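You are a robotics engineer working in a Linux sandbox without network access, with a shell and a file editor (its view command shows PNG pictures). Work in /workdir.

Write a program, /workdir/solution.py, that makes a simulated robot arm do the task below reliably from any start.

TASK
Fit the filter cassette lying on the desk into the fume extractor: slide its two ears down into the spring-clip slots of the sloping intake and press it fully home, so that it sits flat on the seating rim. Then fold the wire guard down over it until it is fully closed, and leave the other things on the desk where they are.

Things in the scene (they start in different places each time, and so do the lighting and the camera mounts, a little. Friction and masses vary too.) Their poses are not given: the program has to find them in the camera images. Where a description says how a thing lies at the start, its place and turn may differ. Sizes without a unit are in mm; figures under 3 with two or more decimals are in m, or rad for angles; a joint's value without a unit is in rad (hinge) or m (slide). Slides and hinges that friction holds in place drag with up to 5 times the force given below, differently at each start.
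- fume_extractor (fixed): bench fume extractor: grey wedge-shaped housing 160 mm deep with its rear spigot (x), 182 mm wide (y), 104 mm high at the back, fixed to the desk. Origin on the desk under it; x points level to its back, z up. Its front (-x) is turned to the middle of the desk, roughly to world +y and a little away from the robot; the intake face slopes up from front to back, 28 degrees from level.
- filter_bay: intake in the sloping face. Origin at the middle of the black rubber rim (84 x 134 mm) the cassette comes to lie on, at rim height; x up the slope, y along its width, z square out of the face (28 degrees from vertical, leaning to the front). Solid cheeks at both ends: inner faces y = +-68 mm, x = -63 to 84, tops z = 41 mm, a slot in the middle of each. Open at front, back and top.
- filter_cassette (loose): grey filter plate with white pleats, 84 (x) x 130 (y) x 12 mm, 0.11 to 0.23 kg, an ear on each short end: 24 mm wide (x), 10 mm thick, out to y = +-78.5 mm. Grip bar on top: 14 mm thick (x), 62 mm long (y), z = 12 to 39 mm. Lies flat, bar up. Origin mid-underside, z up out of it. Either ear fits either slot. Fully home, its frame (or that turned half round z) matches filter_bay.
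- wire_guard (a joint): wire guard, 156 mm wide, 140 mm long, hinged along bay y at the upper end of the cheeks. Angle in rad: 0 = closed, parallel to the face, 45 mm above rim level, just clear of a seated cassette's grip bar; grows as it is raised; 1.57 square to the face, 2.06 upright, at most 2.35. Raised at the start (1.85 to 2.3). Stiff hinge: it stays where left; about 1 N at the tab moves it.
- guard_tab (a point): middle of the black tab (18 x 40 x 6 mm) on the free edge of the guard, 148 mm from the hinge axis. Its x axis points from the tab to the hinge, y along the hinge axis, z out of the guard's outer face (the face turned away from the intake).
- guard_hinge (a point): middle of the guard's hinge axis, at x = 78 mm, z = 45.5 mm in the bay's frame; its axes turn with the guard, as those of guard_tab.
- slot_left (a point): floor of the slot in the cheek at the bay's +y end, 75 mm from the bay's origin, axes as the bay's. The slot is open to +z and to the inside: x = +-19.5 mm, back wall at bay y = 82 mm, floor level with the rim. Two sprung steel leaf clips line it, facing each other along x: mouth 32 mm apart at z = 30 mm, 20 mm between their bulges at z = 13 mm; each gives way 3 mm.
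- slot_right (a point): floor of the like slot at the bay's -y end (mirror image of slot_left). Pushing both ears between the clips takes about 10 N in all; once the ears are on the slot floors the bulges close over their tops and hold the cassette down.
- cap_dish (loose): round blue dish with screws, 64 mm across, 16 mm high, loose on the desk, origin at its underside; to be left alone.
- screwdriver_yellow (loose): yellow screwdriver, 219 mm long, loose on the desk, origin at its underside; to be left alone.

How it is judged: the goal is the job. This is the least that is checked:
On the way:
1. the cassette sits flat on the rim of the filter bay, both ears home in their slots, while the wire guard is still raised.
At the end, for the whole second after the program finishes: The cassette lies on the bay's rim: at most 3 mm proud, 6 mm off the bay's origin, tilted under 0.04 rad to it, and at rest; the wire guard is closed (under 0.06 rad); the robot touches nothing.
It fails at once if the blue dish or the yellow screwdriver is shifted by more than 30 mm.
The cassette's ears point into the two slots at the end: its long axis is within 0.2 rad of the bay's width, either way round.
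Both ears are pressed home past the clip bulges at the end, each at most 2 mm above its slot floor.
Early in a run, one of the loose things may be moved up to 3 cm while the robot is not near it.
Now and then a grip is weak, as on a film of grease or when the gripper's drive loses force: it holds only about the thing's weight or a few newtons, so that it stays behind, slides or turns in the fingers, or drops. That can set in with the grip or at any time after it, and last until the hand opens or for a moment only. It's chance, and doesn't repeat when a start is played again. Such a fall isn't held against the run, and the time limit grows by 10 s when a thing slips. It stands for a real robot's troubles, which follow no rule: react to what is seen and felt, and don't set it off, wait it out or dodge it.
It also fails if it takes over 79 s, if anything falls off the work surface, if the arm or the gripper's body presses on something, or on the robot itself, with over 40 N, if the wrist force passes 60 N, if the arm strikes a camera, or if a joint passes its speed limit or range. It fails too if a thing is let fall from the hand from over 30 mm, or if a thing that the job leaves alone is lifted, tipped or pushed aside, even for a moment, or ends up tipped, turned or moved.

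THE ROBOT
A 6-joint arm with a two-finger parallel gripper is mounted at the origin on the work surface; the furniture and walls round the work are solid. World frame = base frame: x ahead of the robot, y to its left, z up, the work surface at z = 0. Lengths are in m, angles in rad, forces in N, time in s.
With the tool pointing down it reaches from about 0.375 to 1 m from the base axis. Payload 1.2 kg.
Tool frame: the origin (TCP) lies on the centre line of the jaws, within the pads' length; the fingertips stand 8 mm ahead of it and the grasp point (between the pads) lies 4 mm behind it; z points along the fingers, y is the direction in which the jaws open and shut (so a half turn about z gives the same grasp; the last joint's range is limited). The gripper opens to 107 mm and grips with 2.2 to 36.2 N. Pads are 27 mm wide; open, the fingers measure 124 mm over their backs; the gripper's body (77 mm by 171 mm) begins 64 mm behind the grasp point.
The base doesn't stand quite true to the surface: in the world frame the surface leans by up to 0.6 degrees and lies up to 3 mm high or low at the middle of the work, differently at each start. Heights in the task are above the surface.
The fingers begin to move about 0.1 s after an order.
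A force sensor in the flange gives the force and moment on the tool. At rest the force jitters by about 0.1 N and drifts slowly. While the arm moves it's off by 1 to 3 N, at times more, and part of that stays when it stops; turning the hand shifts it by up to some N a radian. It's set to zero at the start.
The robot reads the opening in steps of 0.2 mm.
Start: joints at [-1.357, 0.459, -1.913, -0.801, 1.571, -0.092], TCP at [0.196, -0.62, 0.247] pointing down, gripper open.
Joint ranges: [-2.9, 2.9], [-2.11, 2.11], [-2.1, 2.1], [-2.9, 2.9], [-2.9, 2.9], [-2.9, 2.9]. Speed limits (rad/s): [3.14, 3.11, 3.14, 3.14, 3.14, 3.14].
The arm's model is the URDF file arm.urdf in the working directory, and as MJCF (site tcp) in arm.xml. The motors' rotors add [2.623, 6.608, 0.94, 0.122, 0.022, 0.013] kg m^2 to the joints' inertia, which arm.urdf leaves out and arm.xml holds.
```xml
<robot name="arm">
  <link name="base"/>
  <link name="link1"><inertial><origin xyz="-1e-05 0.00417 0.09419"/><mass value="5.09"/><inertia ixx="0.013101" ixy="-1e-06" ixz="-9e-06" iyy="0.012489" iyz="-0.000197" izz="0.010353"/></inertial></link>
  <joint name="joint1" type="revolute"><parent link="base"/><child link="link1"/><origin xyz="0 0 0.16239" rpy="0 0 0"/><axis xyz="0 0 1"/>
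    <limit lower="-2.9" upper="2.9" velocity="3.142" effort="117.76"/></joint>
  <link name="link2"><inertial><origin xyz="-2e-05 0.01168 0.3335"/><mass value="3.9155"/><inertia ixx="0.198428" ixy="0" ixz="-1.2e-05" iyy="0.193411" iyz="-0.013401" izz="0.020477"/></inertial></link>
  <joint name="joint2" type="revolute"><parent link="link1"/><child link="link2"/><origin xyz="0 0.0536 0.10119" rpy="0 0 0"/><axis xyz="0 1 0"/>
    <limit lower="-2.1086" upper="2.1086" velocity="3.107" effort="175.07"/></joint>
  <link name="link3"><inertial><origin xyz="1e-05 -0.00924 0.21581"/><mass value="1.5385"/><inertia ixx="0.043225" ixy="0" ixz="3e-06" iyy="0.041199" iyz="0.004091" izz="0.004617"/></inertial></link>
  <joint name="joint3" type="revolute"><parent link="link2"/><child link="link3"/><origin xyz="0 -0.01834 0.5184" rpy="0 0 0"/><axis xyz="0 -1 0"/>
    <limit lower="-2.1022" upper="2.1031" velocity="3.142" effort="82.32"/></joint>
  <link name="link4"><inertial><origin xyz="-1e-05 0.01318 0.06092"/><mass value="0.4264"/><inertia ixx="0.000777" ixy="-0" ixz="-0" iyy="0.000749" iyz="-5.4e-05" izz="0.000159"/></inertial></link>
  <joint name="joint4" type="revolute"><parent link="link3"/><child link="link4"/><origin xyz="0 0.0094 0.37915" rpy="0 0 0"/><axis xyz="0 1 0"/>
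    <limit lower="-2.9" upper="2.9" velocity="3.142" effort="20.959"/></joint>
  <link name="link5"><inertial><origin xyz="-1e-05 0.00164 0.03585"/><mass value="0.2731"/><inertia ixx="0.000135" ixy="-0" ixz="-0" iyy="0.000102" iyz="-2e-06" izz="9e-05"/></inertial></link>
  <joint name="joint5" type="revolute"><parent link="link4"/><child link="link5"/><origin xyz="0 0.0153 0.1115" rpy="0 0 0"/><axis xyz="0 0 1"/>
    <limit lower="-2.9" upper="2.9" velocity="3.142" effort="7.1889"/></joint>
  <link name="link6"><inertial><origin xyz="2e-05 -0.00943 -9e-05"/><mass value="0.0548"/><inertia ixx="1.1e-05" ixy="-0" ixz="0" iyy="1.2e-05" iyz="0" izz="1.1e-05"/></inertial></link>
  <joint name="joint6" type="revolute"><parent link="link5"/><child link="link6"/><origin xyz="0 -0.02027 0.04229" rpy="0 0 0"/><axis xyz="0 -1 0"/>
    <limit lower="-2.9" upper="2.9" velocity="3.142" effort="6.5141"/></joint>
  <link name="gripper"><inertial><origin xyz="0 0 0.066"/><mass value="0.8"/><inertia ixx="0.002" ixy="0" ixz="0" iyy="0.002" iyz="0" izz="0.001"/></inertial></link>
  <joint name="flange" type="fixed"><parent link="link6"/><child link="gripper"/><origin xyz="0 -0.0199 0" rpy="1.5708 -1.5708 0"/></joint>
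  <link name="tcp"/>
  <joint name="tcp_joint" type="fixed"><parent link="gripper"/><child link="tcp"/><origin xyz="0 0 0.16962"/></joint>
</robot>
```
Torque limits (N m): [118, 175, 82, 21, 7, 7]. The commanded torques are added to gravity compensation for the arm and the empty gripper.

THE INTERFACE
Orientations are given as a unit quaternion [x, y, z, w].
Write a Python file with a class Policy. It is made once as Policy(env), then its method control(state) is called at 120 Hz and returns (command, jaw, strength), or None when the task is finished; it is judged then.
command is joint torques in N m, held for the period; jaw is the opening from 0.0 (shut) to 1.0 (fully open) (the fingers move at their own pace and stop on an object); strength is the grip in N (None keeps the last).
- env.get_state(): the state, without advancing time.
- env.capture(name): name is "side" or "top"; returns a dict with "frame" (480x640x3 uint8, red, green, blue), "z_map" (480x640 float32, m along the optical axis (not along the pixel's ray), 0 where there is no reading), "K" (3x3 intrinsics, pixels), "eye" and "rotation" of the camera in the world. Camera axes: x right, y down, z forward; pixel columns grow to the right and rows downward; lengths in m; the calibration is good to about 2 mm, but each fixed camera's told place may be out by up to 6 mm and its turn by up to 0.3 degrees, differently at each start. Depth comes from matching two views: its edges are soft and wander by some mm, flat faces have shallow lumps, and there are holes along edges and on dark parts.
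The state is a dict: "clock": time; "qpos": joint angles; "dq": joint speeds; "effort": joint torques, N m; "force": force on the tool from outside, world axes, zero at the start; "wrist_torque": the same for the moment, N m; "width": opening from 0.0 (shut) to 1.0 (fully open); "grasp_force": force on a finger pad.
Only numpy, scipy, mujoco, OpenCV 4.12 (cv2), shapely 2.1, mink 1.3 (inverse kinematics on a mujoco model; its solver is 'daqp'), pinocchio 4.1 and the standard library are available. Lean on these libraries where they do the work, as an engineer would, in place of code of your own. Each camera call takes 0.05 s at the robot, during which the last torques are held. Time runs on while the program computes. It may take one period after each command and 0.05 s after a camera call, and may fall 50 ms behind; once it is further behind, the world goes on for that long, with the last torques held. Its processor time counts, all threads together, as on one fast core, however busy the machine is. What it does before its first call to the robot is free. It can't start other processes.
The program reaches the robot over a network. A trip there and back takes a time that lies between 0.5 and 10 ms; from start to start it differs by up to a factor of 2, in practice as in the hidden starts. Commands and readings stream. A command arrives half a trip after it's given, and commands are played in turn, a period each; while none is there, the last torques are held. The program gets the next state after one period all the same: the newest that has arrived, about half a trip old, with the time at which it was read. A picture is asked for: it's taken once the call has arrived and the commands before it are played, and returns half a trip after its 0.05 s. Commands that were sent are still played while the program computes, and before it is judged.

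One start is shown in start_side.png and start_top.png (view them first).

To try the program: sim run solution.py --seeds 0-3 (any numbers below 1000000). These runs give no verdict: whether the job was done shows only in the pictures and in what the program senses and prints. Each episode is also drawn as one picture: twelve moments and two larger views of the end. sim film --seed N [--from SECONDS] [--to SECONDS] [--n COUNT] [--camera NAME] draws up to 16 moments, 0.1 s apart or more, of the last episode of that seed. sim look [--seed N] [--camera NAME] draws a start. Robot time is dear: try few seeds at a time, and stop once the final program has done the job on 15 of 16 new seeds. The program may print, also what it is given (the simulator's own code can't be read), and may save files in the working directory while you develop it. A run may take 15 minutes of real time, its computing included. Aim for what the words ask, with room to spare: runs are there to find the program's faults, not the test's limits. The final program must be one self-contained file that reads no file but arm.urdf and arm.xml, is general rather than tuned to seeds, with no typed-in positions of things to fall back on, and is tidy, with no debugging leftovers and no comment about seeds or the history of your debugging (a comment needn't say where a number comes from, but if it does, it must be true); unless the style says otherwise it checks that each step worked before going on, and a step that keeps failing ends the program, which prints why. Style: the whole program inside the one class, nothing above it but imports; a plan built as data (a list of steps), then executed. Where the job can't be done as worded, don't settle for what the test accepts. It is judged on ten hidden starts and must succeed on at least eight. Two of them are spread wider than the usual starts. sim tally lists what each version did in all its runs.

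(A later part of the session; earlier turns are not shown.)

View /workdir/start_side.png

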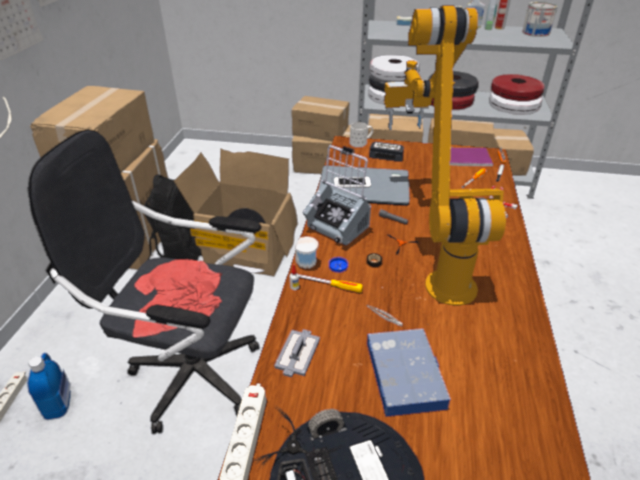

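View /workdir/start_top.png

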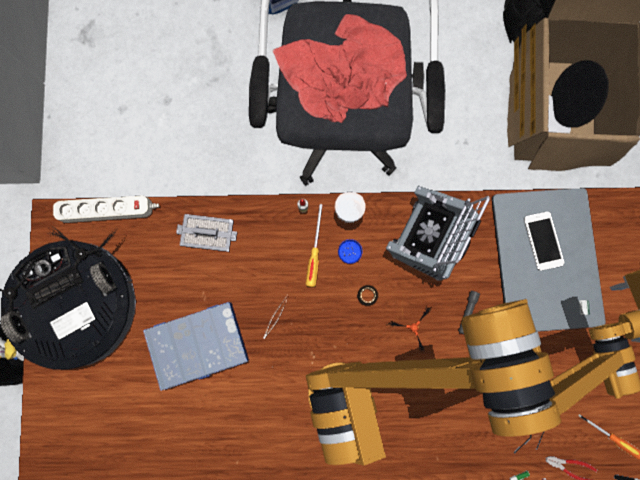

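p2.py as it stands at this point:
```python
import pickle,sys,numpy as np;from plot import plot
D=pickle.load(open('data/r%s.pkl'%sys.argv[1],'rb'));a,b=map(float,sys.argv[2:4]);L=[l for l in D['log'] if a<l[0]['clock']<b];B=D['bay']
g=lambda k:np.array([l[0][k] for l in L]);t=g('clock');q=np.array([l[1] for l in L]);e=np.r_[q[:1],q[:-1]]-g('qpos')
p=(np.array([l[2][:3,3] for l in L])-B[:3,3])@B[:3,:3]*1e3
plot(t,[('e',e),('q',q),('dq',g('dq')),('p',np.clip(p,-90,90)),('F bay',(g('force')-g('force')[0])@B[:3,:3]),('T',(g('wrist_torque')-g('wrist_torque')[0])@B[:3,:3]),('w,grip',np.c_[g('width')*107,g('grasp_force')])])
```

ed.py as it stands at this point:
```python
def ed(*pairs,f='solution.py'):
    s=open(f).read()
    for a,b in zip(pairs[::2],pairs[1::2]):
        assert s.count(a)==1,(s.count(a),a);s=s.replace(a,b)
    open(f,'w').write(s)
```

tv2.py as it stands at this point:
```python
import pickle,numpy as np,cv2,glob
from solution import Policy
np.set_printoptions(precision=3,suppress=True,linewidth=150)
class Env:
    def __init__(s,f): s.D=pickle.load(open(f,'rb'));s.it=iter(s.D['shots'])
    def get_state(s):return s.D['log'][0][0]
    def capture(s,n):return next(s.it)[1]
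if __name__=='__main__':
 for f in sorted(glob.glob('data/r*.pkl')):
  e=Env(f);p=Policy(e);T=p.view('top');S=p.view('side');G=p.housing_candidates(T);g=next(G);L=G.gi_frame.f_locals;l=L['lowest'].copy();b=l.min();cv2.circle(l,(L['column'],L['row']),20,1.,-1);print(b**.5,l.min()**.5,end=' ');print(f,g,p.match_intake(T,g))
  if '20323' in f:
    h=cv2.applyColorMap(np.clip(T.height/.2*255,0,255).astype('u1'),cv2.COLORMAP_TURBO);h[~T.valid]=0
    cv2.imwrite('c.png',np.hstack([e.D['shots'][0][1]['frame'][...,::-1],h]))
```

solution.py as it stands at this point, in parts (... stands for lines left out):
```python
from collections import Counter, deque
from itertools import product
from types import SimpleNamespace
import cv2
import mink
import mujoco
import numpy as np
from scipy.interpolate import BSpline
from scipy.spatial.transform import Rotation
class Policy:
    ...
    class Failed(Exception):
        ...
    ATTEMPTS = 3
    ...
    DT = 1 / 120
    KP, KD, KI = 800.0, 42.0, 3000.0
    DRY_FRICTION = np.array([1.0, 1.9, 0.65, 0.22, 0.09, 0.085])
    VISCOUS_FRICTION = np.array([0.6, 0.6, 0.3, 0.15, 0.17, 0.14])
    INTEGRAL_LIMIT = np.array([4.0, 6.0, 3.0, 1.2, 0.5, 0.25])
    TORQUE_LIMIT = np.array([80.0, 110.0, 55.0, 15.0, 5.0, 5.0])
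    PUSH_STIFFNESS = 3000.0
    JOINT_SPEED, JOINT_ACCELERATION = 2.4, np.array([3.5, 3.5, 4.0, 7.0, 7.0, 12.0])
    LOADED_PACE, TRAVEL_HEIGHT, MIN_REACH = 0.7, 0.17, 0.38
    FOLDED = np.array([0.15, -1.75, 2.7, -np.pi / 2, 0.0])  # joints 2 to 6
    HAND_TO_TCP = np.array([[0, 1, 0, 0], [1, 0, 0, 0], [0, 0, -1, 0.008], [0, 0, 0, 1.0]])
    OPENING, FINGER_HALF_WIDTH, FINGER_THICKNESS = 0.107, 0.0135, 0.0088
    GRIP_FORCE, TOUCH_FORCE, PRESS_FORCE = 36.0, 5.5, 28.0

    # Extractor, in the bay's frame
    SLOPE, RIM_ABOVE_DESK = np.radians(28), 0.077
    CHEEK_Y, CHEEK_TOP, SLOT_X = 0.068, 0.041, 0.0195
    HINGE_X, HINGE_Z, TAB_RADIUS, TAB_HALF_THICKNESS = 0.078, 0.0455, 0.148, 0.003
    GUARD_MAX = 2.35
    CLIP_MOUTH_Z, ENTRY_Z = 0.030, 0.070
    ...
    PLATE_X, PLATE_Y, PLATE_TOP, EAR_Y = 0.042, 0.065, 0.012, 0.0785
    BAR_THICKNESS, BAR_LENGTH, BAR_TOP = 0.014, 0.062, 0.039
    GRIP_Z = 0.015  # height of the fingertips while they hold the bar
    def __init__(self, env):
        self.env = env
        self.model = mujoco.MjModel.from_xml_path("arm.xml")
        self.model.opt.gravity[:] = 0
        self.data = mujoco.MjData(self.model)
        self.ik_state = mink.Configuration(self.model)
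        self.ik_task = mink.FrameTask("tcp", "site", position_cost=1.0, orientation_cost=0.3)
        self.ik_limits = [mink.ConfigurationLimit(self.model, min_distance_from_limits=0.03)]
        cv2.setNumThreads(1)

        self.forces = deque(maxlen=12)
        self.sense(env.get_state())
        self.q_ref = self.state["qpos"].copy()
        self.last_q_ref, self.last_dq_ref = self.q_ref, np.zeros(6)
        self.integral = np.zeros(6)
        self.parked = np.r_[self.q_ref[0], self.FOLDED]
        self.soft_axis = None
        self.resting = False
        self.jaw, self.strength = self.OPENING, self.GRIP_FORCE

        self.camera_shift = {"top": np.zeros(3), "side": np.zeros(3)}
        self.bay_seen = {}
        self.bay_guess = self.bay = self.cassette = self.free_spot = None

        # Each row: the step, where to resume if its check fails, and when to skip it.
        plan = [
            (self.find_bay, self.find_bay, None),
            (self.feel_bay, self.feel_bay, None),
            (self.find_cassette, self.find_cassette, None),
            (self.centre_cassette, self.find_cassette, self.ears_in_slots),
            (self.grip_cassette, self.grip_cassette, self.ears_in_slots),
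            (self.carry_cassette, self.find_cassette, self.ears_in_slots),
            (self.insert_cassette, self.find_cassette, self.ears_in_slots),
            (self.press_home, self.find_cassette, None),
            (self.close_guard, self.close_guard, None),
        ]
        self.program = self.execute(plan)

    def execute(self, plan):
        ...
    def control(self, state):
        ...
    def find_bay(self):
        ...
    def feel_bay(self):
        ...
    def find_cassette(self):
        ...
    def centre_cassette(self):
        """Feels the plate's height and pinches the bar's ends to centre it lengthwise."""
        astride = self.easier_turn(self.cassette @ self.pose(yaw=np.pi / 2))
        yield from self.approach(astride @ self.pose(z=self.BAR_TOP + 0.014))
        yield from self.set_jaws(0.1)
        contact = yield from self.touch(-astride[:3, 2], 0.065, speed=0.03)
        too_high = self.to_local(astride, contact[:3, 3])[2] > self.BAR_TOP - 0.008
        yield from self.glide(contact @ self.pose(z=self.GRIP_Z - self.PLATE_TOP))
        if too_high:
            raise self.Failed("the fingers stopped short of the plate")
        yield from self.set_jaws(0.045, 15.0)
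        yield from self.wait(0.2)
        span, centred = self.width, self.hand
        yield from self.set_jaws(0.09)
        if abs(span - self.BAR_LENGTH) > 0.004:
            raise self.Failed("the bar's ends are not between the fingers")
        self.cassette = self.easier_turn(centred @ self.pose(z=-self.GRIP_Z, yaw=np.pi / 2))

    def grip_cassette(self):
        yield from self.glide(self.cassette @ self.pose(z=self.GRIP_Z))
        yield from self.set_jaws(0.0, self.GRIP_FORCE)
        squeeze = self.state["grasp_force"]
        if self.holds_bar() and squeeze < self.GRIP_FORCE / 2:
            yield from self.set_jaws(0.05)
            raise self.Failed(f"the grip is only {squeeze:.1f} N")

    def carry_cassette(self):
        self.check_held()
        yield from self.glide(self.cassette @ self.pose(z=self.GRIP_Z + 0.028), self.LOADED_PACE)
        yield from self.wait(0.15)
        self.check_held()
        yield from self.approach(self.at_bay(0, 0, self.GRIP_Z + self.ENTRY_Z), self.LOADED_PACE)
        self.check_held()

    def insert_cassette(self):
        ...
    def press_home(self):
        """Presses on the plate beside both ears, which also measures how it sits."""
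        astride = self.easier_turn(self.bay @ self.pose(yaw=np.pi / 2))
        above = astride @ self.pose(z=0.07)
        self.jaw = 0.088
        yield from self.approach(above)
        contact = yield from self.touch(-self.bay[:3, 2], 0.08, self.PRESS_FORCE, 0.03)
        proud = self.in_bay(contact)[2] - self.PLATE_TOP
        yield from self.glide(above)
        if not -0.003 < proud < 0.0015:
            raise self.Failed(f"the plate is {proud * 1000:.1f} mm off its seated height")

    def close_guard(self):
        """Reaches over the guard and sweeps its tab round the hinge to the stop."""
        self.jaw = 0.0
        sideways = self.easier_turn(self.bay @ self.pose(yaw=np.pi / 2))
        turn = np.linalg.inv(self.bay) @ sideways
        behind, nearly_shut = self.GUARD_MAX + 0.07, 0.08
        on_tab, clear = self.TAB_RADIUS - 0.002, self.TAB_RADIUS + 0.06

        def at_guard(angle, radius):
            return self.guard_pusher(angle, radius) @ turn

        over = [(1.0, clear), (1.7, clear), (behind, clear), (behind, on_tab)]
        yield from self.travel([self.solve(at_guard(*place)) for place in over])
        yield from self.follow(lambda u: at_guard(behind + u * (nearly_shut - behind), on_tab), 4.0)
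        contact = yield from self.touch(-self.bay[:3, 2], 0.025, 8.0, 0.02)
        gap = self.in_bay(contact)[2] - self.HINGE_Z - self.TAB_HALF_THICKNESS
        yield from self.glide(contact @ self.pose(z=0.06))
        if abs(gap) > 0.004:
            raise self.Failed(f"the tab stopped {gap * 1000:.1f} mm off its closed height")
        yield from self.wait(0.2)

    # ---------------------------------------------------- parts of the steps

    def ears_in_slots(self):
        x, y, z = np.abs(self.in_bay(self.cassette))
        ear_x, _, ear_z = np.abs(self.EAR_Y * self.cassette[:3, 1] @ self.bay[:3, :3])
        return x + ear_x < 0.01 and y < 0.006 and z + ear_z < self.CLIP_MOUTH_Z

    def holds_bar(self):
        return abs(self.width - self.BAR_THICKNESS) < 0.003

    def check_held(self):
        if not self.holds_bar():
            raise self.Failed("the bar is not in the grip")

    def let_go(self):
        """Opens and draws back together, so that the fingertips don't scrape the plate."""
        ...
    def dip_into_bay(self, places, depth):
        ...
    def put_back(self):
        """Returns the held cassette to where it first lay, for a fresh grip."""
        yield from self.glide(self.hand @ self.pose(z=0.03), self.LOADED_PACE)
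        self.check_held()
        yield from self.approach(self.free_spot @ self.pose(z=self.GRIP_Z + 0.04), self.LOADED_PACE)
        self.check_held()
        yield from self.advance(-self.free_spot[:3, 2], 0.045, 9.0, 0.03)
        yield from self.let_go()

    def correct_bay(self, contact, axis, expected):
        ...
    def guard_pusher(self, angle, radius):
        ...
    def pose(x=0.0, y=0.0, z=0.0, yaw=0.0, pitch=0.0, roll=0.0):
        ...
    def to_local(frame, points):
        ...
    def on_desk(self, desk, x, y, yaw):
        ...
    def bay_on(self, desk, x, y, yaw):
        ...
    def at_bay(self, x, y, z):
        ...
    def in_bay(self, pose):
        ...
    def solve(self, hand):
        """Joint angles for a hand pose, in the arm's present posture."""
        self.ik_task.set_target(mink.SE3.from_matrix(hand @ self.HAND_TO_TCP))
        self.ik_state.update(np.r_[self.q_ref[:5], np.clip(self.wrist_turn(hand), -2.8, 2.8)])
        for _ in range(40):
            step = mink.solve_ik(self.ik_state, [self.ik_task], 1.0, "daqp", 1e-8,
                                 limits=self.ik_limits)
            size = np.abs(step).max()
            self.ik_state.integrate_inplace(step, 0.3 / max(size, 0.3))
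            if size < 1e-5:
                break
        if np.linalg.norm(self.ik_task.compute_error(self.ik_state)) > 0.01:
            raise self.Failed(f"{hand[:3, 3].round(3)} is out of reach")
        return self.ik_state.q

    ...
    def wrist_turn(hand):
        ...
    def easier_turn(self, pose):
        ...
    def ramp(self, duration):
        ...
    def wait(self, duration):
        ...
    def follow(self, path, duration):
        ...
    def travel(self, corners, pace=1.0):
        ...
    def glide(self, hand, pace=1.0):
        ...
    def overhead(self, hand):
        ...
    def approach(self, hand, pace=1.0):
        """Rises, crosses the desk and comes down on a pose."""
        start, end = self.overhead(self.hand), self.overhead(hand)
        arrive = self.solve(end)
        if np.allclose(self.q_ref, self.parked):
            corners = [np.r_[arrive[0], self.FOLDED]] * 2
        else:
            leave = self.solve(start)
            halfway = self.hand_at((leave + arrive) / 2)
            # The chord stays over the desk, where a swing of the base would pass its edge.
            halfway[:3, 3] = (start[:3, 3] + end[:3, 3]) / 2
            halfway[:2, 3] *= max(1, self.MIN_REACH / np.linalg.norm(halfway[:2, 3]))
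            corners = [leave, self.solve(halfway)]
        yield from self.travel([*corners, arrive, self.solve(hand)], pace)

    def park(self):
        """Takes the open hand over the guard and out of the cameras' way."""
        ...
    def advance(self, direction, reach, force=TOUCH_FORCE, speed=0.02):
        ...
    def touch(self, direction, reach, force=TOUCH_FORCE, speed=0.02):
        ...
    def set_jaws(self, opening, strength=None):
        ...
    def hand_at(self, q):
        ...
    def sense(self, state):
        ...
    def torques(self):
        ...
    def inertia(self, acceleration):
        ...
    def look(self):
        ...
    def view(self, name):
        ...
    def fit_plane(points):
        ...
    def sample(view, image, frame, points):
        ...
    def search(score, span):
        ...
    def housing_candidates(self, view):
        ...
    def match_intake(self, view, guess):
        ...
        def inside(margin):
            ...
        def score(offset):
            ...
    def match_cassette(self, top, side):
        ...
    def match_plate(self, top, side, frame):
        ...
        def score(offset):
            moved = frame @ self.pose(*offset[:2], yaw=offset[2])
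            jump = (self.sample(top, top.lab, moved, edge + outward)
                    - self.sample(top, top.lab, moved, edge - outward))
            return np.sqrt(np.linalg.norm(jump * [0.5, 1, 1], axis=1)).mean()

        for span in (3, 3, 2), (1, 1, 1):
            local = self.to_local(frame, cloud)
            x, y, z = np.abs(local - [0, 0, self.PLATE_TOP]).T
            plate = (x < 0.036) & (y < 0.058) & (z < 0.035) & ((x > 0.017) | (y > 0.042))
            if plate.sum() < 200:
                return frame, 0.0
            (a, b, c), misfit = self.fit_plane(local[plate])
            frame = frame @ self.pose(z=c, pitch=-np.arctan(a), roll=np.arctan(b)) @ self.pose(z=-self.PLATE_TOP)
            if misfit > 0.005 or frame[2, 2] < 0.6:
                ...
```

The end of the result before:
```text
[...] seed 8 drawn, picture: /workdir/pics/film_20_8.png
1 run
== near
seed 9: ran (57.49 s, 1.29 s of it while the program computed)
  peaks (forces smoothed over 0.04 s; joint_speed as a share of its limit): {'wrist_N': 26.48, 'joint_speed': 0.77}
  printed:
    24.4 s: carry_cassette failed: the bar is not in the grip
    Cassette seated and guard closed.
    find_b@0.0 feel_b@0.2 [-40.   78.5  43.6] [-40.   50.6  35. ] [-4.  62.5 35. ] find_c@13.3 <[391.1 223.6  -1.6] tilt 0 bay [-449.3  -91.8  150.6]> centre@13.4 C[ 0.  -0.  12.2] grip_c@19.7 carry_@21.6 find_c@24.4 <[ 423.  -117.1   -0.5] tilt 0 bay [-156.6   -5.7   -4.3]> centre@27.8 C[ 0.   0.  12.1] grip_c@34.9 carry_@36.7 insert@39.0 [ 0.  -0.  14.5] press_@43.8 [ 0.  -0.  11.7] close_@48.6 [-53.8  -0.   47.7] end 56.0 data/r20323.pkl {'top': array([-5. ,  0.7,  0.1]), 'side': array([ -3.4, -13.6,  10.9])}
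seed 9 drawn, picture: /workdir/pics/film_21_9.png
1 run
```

```bash
cd /workdir; python p2.py 20323 23 42; sim film --seed 9 --from 24 --to 39 --n 16; python - <<'E'
import pickle,cv2,numpy as np
r=[]
for n in(19959,20323):
    S=pickle.load(open(f'data/r{n}.pkl','rb'))['shots']
    r.append(np.hstack([cv2.resize(S[12][1]['frame'][170:320,300:500],None,fx=3.5,fy=3.5),cv2.resize(S[15][1]['frame'][140:290,240:440],None,fx=3.5,fy=3.5)]))
cv2.imwrite('c.png',np.vstack(r)[...,::-1])
E
```

View /workdir/c.png

View /workdir/a.png

```text
picture: /workdir/pics/part_1_9.png
```

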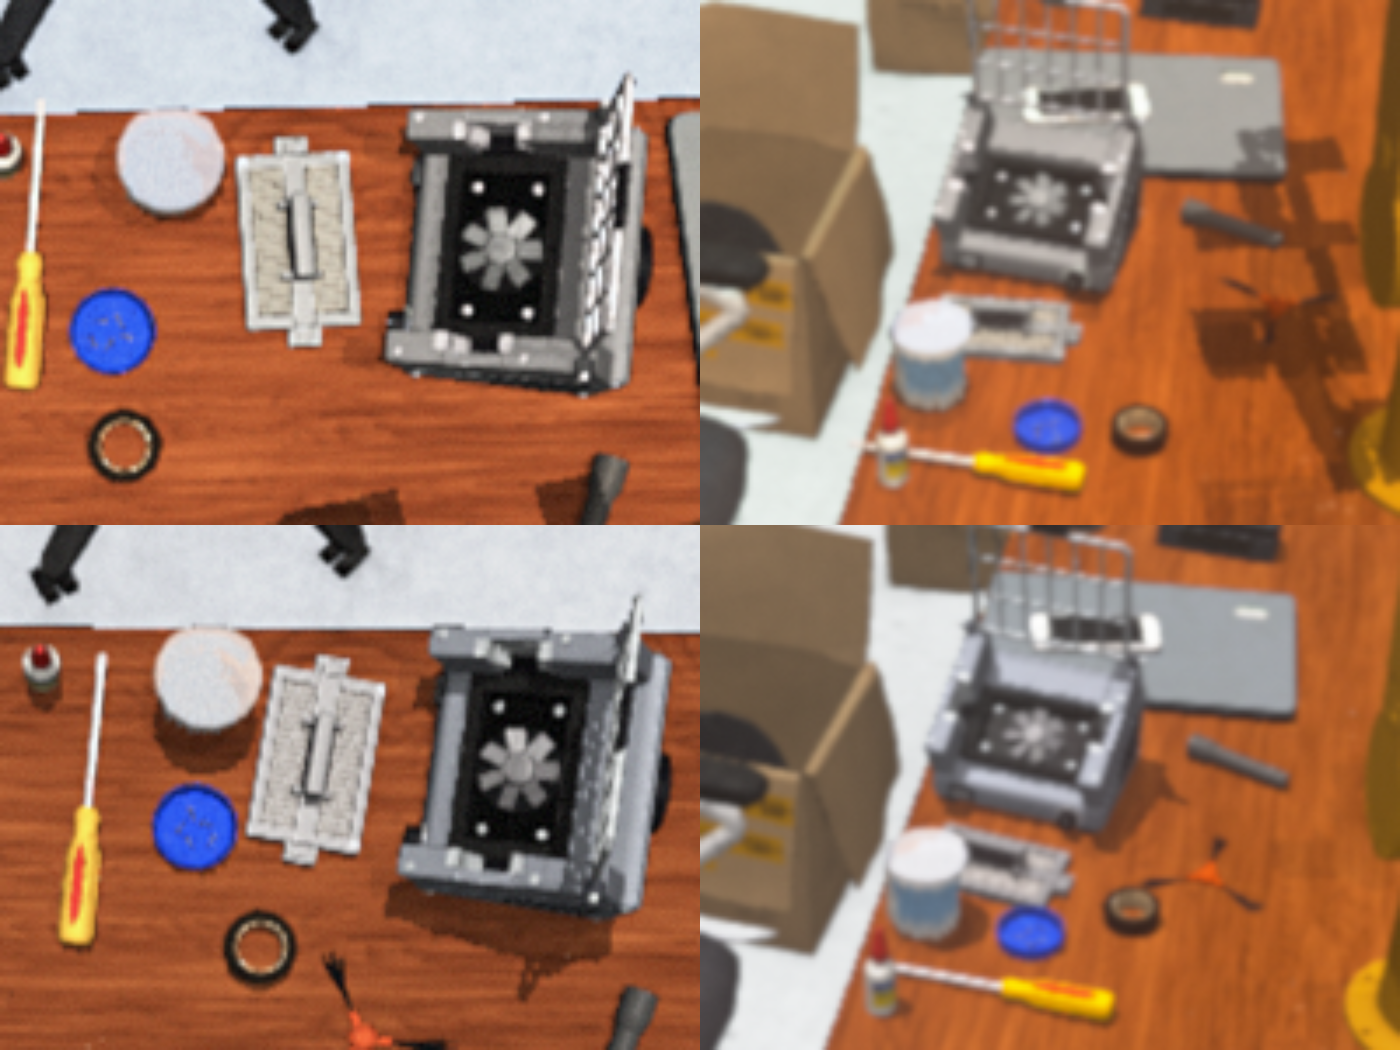

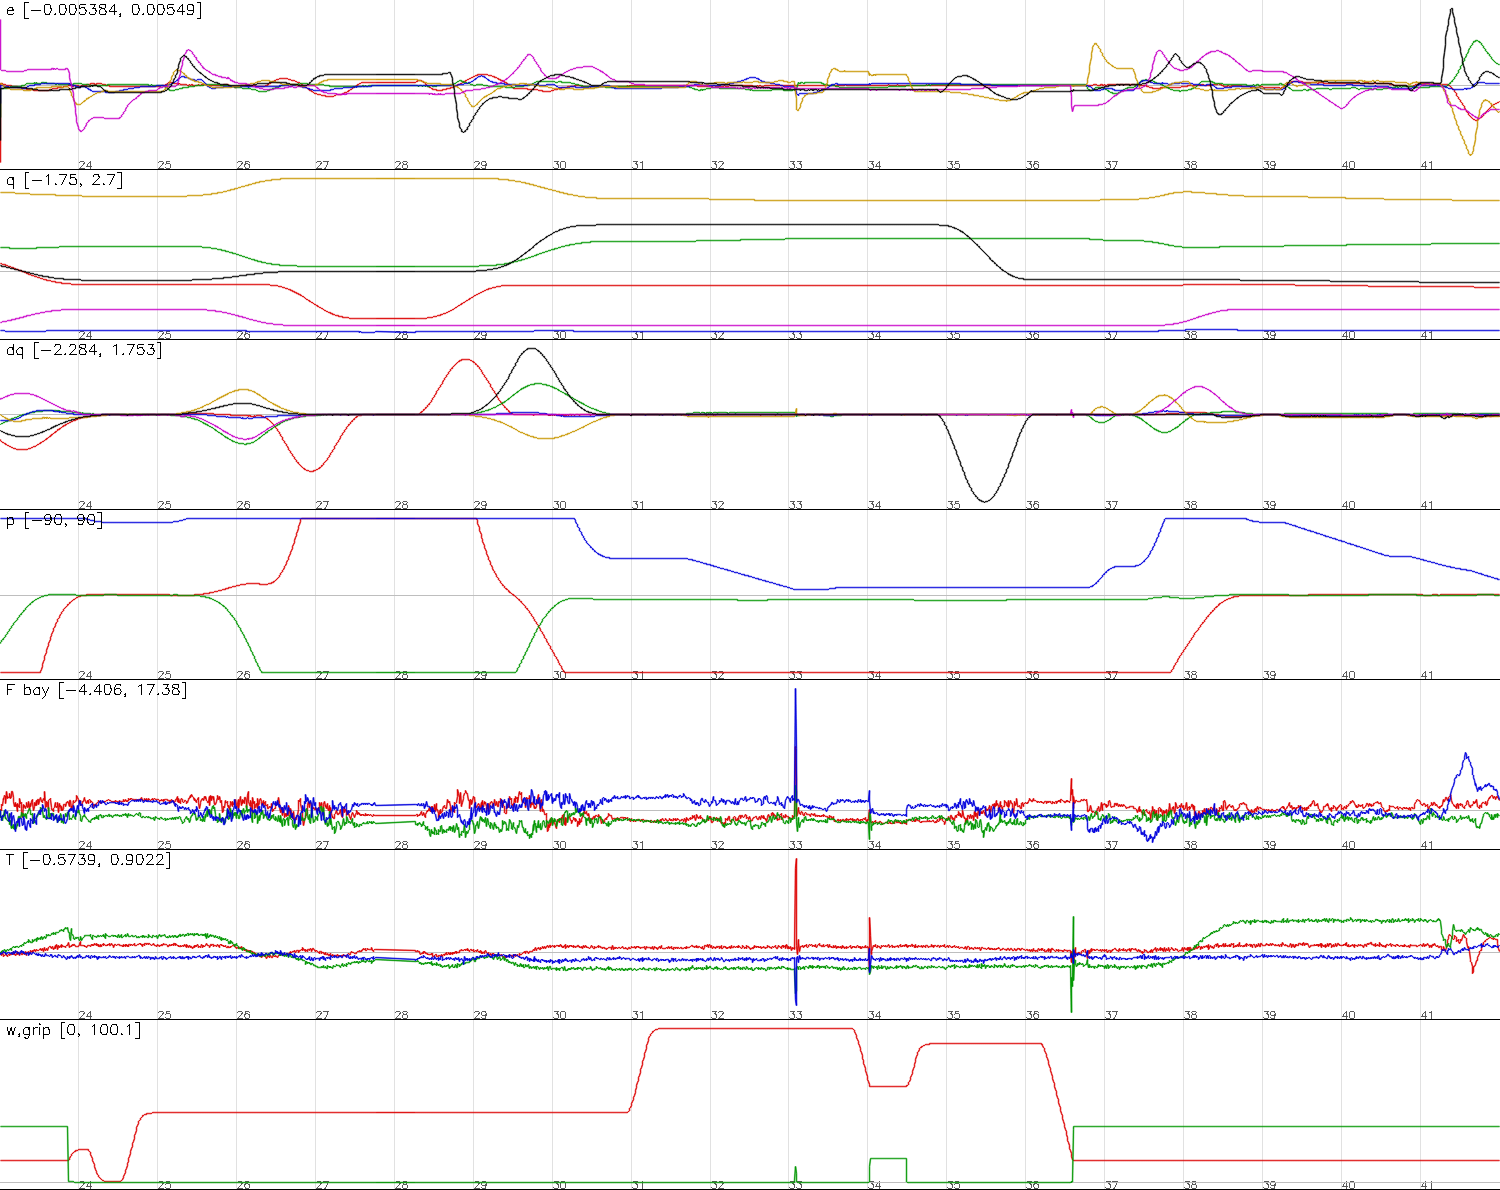

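```bash
cd /workdir; python - <<'E'
from ed import ed
ed('''lengthwise."""
''','''lengthwise."""
        self.jaw = 0.1
''',"        yield from self.set_jaws(0.1)\n","",
"""        yield from self.glide(self.cassette @ self.pose(z=self.GRIP_Z))
        yield from self.set_jaws(0.0, self.GRIP_FORCE)
        squeeze = self.state["grasp_force"]
        if self.holds_bar() and squeeze < self.GRIP_FORCE / 2:
            yield from self.set_jaws(0.05)
            raise self.Failed(f"the grip is only {squeeze:.1f} N")
""",'''        """Turns the jaws across the bar, grips it and tries the grip with a short lift."""
        grip, up = self.cassette @ self.pose(z=self.GRIP_Z), self.pose(z=0.028)
        yield from self.travel([self.solve(hand) for hand in (self.hand @ up, grip @ up, grip)])
        yield from self.set_jaws(0.0, self.GRIP_FORCE)
        self.check_held()
        yield from self.glide(grip @ up, self.LOADED_PACE)
        yield from self.wait(0.15)
        self.check_held()
        squeeze = self.state["grasp_force"]
        if squeeze < self.GRIP_FORCE / 2:
            yield from self.set_down()
            raise self.Failed(f"the grip is only {squeeze:.1f} N")
''',"""        self.check_held()
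        yield from self.glide(self.cassette @ self.pose(z=self.GRIP_Z + 0.028), self.LOADED_PACE)
        yield from self.wait(0.15)
        self.check_held()
""","","(self.grip_cassette, self.grip_cassette,","(self.grip_cassette, self.find_cassette,",
"""    def holds_bar(self):
        return abs(self.width - self.BAR_THICKNESS) < 0.003

""","","if not self.holds_bar():","if abs(self.width - self.BAR_THICKNESS) > self.BAR_THICKNESS / 2:",
"""        yield from self.advance(-self.free_spot[:3, 2], 0.045, 9.0, 0.03)
""","""        yield from self.set_down()

    def set_down(self):
        yield from self.advance(-self.hand[:3, 2], 0.045, 9.0, 0.03)
""","astride @ self.pose(z=0.07)","astride @ self.pose(z=0.052)","0.08, self.PRESS_FORCE","0.06, self.PRESS_FORCE","0.025, 8.0, 0.02)","0.025, 10.0)")
ed("'near':","'slot':np.linalg.norm(b)<.05,'mid':s.hand[1,3]<.16,'near':",f='fault.py')
E
cat > chk.py <<'E'
from tv2 import *
import itertools
# guard clearance on the way over, and carry height over the clutter
for f in sorted(glob.glob('data/r*.pkl')):
    D=pickle.load(open(f,'rb'));B=D['bay'];L=D['log'];T=L[-1][0]['clock'];m=1
    for l in L:
        if T-7.5<l[0]['clock']<T-5.4:
            for s in(-1,1):
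                p=Policy.to_local(B,(l[2]@[0,s*.0135,0,1])[:3]);dx,dz=.078-p[0],p[2]-.0455
                if 1.8<np.arctan2(dz,dx)<2.35:m=min(m,np.hypot(dx,dz))
    c=[l[2][2,3]-.015-.042*abs(l[2][2,0]) for l in L if l[0]['grasp_force']>30 and -.12<l[2][1,3]<.15]
    print(f,'radius over guard %.3f'%m,'carry low %.3f'%min(c))
p=Policy(Env(f));bad=0;Q=[]
for x,y,yaw in itertools.product((.36,.41,.45),(-.16,-.24,-.32),(-75,-110,-140)):
    p.bay=p.bay_on(np.zeros(3),x,y,np.radians(yaw));p.q_ref=p.parked
    turn=np.linalg.inv(p.bay)@p.easier_turn(p.bay@p.pose(yaw=np.pi/2))
    H=[p.overhead(p.at_bay(-.04,.078,.06)),p.at_bay(-.04,.03,.035),p.at_bay(0,0,.012),p.overhead(p.at_bay(0,0,.085))]+[p.guard_pusher(a,r)@turn for a,r in[(1,.208),(1.7,.208),(2.42,.208)]+[(a,.146) for a in(2.42,2,1.5,1,.5,0)]]
    for i,h in enumerate(H):
        try:p.q_ref=p.solve(h);Q.append(p.q_ref)
        except p.Failed:print('fail',x,y,yaw,i)
print(np.min(Q,0),np.max(Q,0))
for x,y,yaw in itertools.product((.3,.38,.47),(.15,.2,.3,.42),(0,1.5)):
    p.q_ref=p.parked
    for z in(.17,.012):
        try:p.q_ref=p.solve(p.easier_turn(p.pose(x,y,z,yaw)))
        except p.Failed:print('cas fail',x,y,z)
E
python chk.py
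i=10; for m in slot mid; do (cat solution.py wrap.py fault.py; echo "MODE='$m'") > dev.py; echo == $m; sim run dev.py --seeds $i; i=$((i+1)); done
```

```text
data/r19065.pkl radius over guard 0.176 carry low 0.137
data/r19578.pkl radius over guard 0.176 carry low 0.120
data/r19959.pkl radius over guard 0.176 carry low 0.138
data/r20323.pkl radius over guard 0.176 carry low -0.001
data/r20546.pkl radius over guard 0.176 carry low 0.098
data/r21327.pkl radius over guard 0.176 carry low 0.136
data/r21406.pkl radius over guard 0.176 carry low 0.139
data/r21841.pkl radius over guard 0.176 carry low 0.139
data/r21937.pkl radius over guard 0.176 carry low 0.115
data/r22978.pkl radius over guard 0.176 carry low 0.095
fail 0.36 -0.16 -75 12
fail 0.36 -0.32 -75 6
fail 0.41 -0.32 -75 6
fail 0.45 -0.16 -140 0
fail 0.45 -0.24 -140 0
fail 0.45 -0.32 -75 6
fail 0.45 -0.32 -140 0
[-1.179  0.207 -2.072  1.67  -1.822 -2.004] [-0.027  1.159 -0.906  2.87  -1.082  1.826]
== slot
seed 10: ran (42.12 s, 1.03 s of it while the program computed)
  peaks (forces smoothed over 0.04 s; joint_speed as a share of its limit): {'wrist_N': 27.19, 'joint_speed': 0.77}
  printed:
    Cassette seated and guard closed.
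    find_b@0.0 feel_b@0.2 [-40.   78.5  41.8] [-40.   59.4  35. ] [-6.1 62.5 35. ] find_c@13.9 <[412.9 225.1   4.2] tilt 1 bay [-410.3 -242.6  131.5]> centre@14.1 C[-0.  0. 10.] grip_c@19.5 carry_@22.6 insert@24.9 [-0.   0.  28.1] press_@29.1 [ 0.  -0.  11.9] close_@33.3 [-53.8   0.   47.9] end 40.7 data/r21841.pkl {'top': array([ 3.7, -2.4, -1. ]), 'side': array([  0.1, -12. ,   6.5])}
seed 10 drawn, picture: /workdir/pics/film_22_10.png
1 run
== mid
seed 11: ran (32.22 s, 1.75 s of it while the program computed)
  peaks (forces smoothed over 0.04 s; joint_speed as a share of its limit): {'wrist_N': 4.49, 'joint_speed': 0.77}
  printed:
    25.5 s: carry_cassette failed: the bar is not in the grip
    28.9 s: find_cassette failed: no cassette lying bar up is in sight
    29.6 s: find_cassette failed: no cassette lying bar up is in sight
    30.3 s: find_cassette failed: no cassette lying bar up is in sight
    Giving up: find_cassette keeps failing.
    find_b@0.0 feel_b@0.2 [-40.   78.5  39.4] [-40.   59.3  35. ] [-13.8  62.5  35. ] find_c@14.3 <[386.8 260.8  -3.6] tilt 0 bay [-402.4 -284.2  126.4]> centre@14.5 C[ 0.  -0.  12.2] grip_c@20.1 carry_@23.1 find_c@25.5 find_c@28.9 find_c@29.6 end 30.3 data/r19065.pkl {'top': array([12.2,  1.6, -4.4]), 'side': array([-9. , -5.9, -1.4])}
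seed 11 drawn, picture: /workdir/pics/film_23_11.png
1 run
```

```bash
cd /workdir; cat > show.py <<'E'
import pickle,cv2,sys,numpy as np
r=[]
for n in sys.argv[1:]:
    S=pickle.load(open(f'data/r{n}.pkl','rb'))['shots']
    r.append(np.hstack([cv2.resize(S[12][1]['frame'][170:320,280:480],None,fx=3.5,fy=3.5),cv2.resize(S[15][1]['frame'][160:310,240:440],None,fx=3.5,fy=3.5)]))
cv2.imwrite('c.png',np.vstack(r)[...,::-1])
E
python show.py 19065
```

View /workdir/c.png

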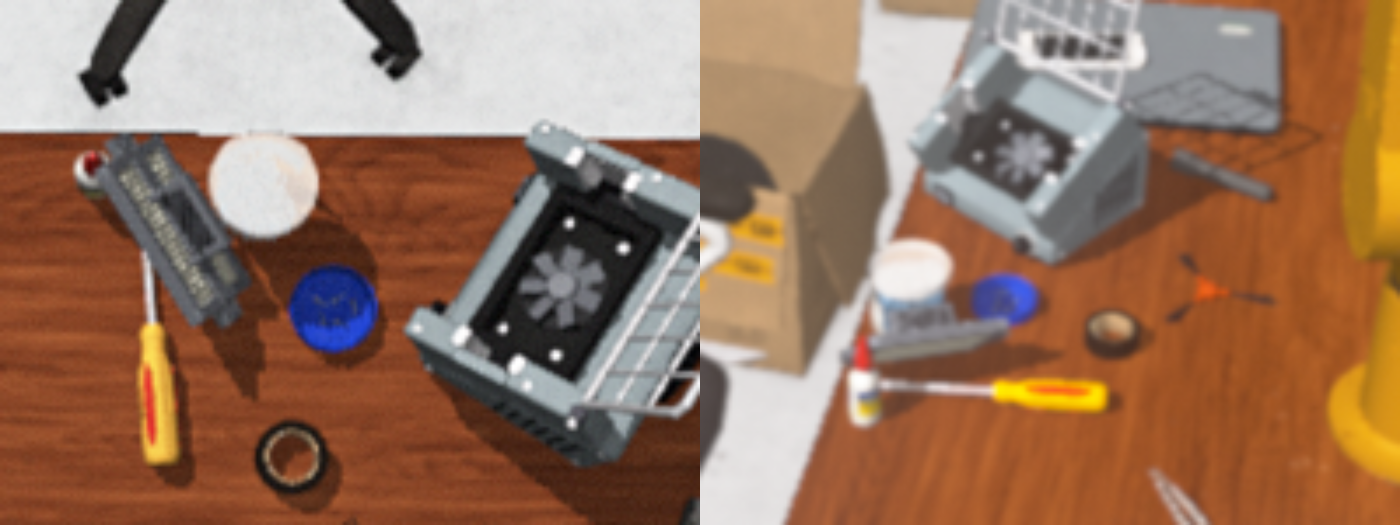

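```bash
cd /workdir; python - <<'E'
from ed import ed
s=open('solution.py').read()
a=s.index("            leave = self.solve(start)");b=s.index("        yield from self.travel([*corners")
s=s[:a]+'''            leave = self.solve(start)
            corners = [leave]
            # Long crossings bow towards the base, away from the desk's edge.
            bow = 0.25 * np.linalg.norm(end[:2, 3] - start[:2, 3])
            for share in 1 / 3, 2 / 3:
                via = self.hand_at(leave + share * (arrive - leave))
                radius = np.linalg.norm(via[:2, 3])
                via[:2, 3] *= max(radius - bow, self.MIN_RADIUS) / radius
                corners.append(self.solve(via))
'''+s[b:]
open('solution.py','w').write(s)
ed("MIN_REACH = 0.7, 0.17, 0.38","MIN_RADIUS = 0.7, 0.17, 0.34","orientation_cost=0.3","orientation_cost=0.05",
"        if np.linalg.norm(self.ik_task.compute_error(self.ik_state)) > 0.01:\n","""        distance, angle = np.linalg.norm(self.ik_task.compute_error(self.ik_state).reshape(2, 3), axis=1)
        if distance > 0.004 or angle > 0.2:
""","Joint angles for a hand pose, in the arm's present posture.","Joint angles for a hand pose; at a joint's limit the hand's angle gives a little.")
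ed("'near':","'late':s.hand[1,3]<.04,'near':",f='fault.py')
E
python chk.py | tail -n 4
i=11; for m in mid late mid; do (cat solution.py wrap.py fault.py; echo "MODE='$m'") > dev.py; echo == $m; sim run dev.py --seeds $i; i=$((i+1)); done
```

```text
data/r21841.pkl radius over guard 0.176 carry low 0.139
data/r21937.pkl radius over guard 0.176 carry low 0.115
data/r22978.pkl radius over guard 0.176 carry low 0.095
[-1.179  0.207 -2.072  1.67  -1.825 -2.004] [-0.027  1.159 -0.796  2.87  -1.082  1.826]
== mid
seed 11: ran (59.62 s, 1.45 s of it while the program computed)
  peaks (forces smoothed over 0.04 s; joint_speed as a share of its limit): {'wrist_N': 26.12, 'joint_speed': 0.77}
  printed:
    26.5 s: carry_cassette failed: the bar is not in the grip
    Cassette seated and guard closed.
    find_b@0.0 feel_b@0.2 [-40.   78.5  39.3] [-40.   59.4  35. ] [-13.9  62.5  35. ] find_c@14.5 <[386.7 260.8  -3.7] tilt 0 bay [-402.3 -284.3  126.4]> centre@14.6 C[-0.  -0.  12.2] grip_c@20.6 carry_@23.7 find_c@26.5 <[401.1  56.    8. ] tilt 10 bay [-251.8 -161.5   58.8]> centre@29.9 C[-0.  -0.  15.4] grip_c@36.9 carry_@39.9 insert@42.1 [-0.   0.  14.8] press_@46.9 [-0.   0.  11.8] close_@50.7 [-53.8   0.   48.1] end 58.1 data/r19065.pkl {'top': array([12.2,  1.6, -4.4]), 'side': array([-8.8, -6.1, -1.5])}
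seed 11 drawn, picture: /workdir/pics/film_24_11.png
1 run
== late
seed 12: ran (58.78 s, 1.46 s of it while the program computed)
  peaks (forces smoothed over 0.04 s; joint_speed as a share of its limit): {'wrist_N': 26.26, 'joint_speed': 0.77}
  printed:
    26.2 s: carry_cassette failed: the bar is not in the grip
    29.5 s: find_cassette failed: no cassette lying bar up is in sight
    Cassette seated and guard closed.
    find_b@0.0 feel_b@0.2 [-40.   78.5  39.9] [-40.   57.3  35. ] [-9.  62.5 35. ] find_c@14.0 <[400.5 276.8   1.2] tilt 1 bay [-454.1 -239.5  155.1]> centre@14.1 C[ 0.  0. 11.] grip_c@20.2 carry_@23.2 find_c@26.2 find_c@29.5 <[344.4 -84.8   1.8] tilt 1 bay [-149.6 -117.7   -7.3]> centre@30.1 C[ 0.  -0.  25.6] grip_c@36.1 carry_@39.2 insert@41.5 [ 0.   0.  21.3] press_@46.1 [-0.  -0.  11.8] close_@49.8 [-53.8   0.   47.9] end 57.3 data/r19014.pkl {'top': array([ 3.8, -2.9, -2. ]), 'side': array([-3. , -3.4,  1.7])}
seed 12 drawn, picture: /workdir/pics/film_25_12.png
1 run
== mid
seed 13: ran (59.13 s, 1.38 s of it while the program computed)
  peaks (forces smoothed over 0.04 s; joint_speed as a share of its limit): {'wrist_N': 26.57, 'joint_speed': 0.77}
  printed:
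    25.9 s: carry_cassette failed: the bar is not in the grip
    Cassette seated and guard closed.
    find_b@0.0 feel_b@0.2 [-40.   78.5  35.5] [-40.   57.7  35. ] [-10.6  62.5  35. ] find_c@14.4 <[413.5 189.3   0.3] tilt 0 bay [-354.5 -173.7  101.4]> centre@14.6 C[-0. -0. 12.] grip_c@20.4 carry_@23.4 find_c@25.9 <[408.   83.7   8.6] tilt 8 bay [-264.1 -133.6   62.9]> centre@29.4 C[ 0.   0.  15.4] grip_c@36.4 carry_@39.5 insert@41.7 [ 0.   0.  14.8] press_@46.4 [ 0.  -0.  11.9] close_@50.2 [-53.8   0.   48.1] end 57.6 data/r22791.pkl {'top': array([-0.7, -0.3, -5.3]), 'side': array([  6.7, -10.7,  -4.3])}
seed 13 drawn, picture: /workdir/pics/film_26_13.png
1 run
```

```bash
cd /workdir; sed 's/^            if misfit > 0.005 or/            self.dbg.append((misfit*1e3,np.degrees(np.arccos(frame[2,2])),(frame[2,3]-top.desk@[*frame[:2,3],1])*1e3))\n&/' solution.py > sdbg.py; cat > tv3.py <<'E'
from tv2 import *
from sdbg import Policy
np.set_printoptions(precision=1)
for f in sorted(glob.glob('data/r*.pkl')):
    e=Env(f);p=Policy(e);p.camera_shift=e.D['shift'];mp=p.match_plate
    def w(*a):
        p.dbg=[];r=mp(*a)
        if r[1]>2.8 or (-.15<r[0][1,3]<.45 and r[0][0,3]>.25):print(f[5:11],k,r[0][:2,3]*1e3,'%.1f'%r[1],np.ravel(p.dbg))
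        return r
    p.match_plate=w
    for k in range(len(e.D['shots'])//6):
        if p.match_cassette(p.view('top'),p.view('side')) is None:print(f,k,'NONE')
E
python tv3.py; python show.py 19014 22791
```

View /workdir/c.png

```text
r19014 0 [769.9 209.6] 0.0 [  8.3  10.8 -80.5]
r19014 0 [413.6 267.8] 6.9 [ 2.5  1.6 -1.9  2.3  1.3 -1.8]
r19014 0 [180.2 780.8] 2.9 [ 3.1  8.9 52.4  4.3 10.2 51.6]
r19014 1 [400.5 276.8] 6.9 [ 2.6  1.1 -1.5  2.4  1.1 -1.6]
r19014 1 [189.5 782.8] 3.0 [ 3.   7.1 53.3  4.2  9.8 52.2]
r19014 2 [772.3 207.4] 0.0 [  9.   13.1 -83.3]
r19014 2 [343.7 -83.6] 0.0 [ 3.8 13.7  6.3  5.3 10.6  7.9]
r19014 2 [190.1 780.7] 3.0 [ 3.   5.8 53.9  3.2  5.4 54.7]
data/r19014.pkl 2 NONE
r19014 3 [768.  208.5] 0.0 [  8.7  13.  -83.1]
r19014 3 [344.4 -84.8] 7.1 [ 3.6 14.2  5.8  5.  11.4  7.4]
r19065 0 [769.5 208.6] 0.0 [ 10.5  19.  -86.2]
r19065 0 [395.3 235.5] 6.0 [ 2.3  3.5 -2.2  2.2  3.  -2.3]
r19065 0 [185.9 773.9] 2.9 [ 2.5 10.1 56.4  3.1  3.4 58.9]
r19065 1 [772.8 206.9] 0.0 [  9.6  14.5 -83.6]
r19065 1 [386.7 260.8] 6.3 [ 2.3  2.4 -2.2  2.2  2.2 -2.3]
r19065 1 [183.5 776. ] 2.9 [ 2.5  7.8 55.9  3.1  5.5 56.5]
r19065 2 [401.1  56. ] 6.0 [ 2.7  9.7 10.5  2.8  9.6 10.8]
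r19065 2 [184.2 774.3] 2.9 [ 3.   8.2 56.3  3.   3.6 58.2]
r19578 0 [771.5 213.4] 0.0 [  9.   17.3 -81.7]
r19578 0 [364.8 318.2] 7.0 [ 2.3  1.2 -2.2  2.3  1.5 -2.3]
r19578 1 [771.  214.1] 0.0 [ 10.1  14.9 -82.7]
r19578 1 [338.8 330.2] 6.9 [ 2.4  1.8 -1.8  2.3  1.8 -1.8]
r19959 0 [780.2 210. ] 0.0 [  8.1  12.4 -81.1]
r19959 0 [347.2 355.6] 7.1 [ 3.1  1.3 -1.5  3.1  1.3 -1.5]
r19959 1 [771.2 207.8] 0.0 [  8.   13.2 -82.5]
r19959 1 [362.6 358.7] 7.1 [ 2.8  1.  -1.7  2.9  0.8 -1.8]
r19959 2 [767.6 211. ] 0.0 [  8.3  15.6 -84.8]
r19959 2 [ 420.9 -130.7] 7.1 [ 3.1  2.3 -3.9  3.1  2.6 -3.9]
r20323 0 [372.2 216. ] 6.8 [ 3.3  1.7 -3.9  3.   1.8 -3.7]
r20323 1 [774.4 208.6] 0.0 [  9.4  15.1 -85.8]
r20323 1 [391.1 223.6] 6.8 [ 3.6  1.2 -3.7  3.3  0.9 -3.5]
r20323 2 [769.4 208.2] 0.0 [  8.8  14.4 -82. ]
r20323 2 [ 423.  -117.1] 6.7 [ 3.1  2.5 -2.8  3.2  2.5 -2.9]
r20546 0 [437.2 204.6] 6.7 [ 2.7  2.1 -2.8  2.6  2.9 -3. ]
r20546 1 [458.1 196.3] 6.3 [ 3.   1.2 -3.3  2.6  1.3 -3.2]
r21327 0 [774.7 211.1] 0.0 [  9.4  23.3 -86.1]
r21327 0 [347.8 283. ] 6.7 [ 3.   0.3 -3.5  3.   0.5 -3.5]
r21327 1 [770.  210.9] 0.0 [ 10.1  25.6 -87.4]
r21327 1 [333.5 275.5] 6.7 [ 2.6  1.2 -3.6  2.8  1.2 -3.7]
r21327 2 [366.2 222.5] 6.7 [ 3.1  1.5 -2.6  3.   1.3 -2.5]
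r21406 0 [397.4 345.9] 6.5 [ 2.6  2.4 -2.7  2.8  2.9 -2.7]
r21406 1 [420.9 343.2] 6.4 [ 2.4  1.4 -2.1  2.7  2.2 -2.1]
r21406 2 [425.9 350.4] 6.4 [ 2.6  1.2 -2.8  2.8  1.4 -2.9]
r21841 0 [767.1 211.5] 0.0 [  9.5  16.9 -85. ]
r21841 0 [406.4 245.1] 6.3 [ 2.7  1.2 -3.   2.7  1.2 -2.9]
r21841 1 [412.9 225.1] 6.4 [ 2.8  0.8 -3.7  2.8  1.  -3.6]
r21937 0 [768.2 213.4] 0.0 [  8.2  23.4 -86.3]
r21937 0 [414.5 293.4] 6.6 [ 2.4  3.4 -3.5  2.4  3.6 -3.4]
r21937 1 [417.1 276.2] 6.6 [ 2.6  2.6 -3.7  2.6  2.5 -3.8]
r22791 0 [419.8 216.2] 6.3 [ 2.4  3.4 -3.7  2.4  2.8 -3.6]
r22791 1 [773.6 208.8] 0.0 []
r22791 1 [413.5 189.3] 6.4 [ 2.7  2.4 -3.5  2.7  2.3 -3.4]
r22791 2 [408.   83.7] 6.1 [3.  8.6 7.5 3.2 8.1 8.8]
r22978 0 [770.8 208.7] 0.0 [  8.7  10.4 -83.5]
r22978 0 [411.  207.7] 7.2 [ 2.5  2.4 -4.8  2.5  2.3 -4.8]
r22978 1 [772.2 210.2] 0.0 [  9.   14.5 -85.7]
r22978 1 [428.8 198.9] 7.1 [ 2.6  1.4 -4.2  2.5  1.2 -4.1]
```

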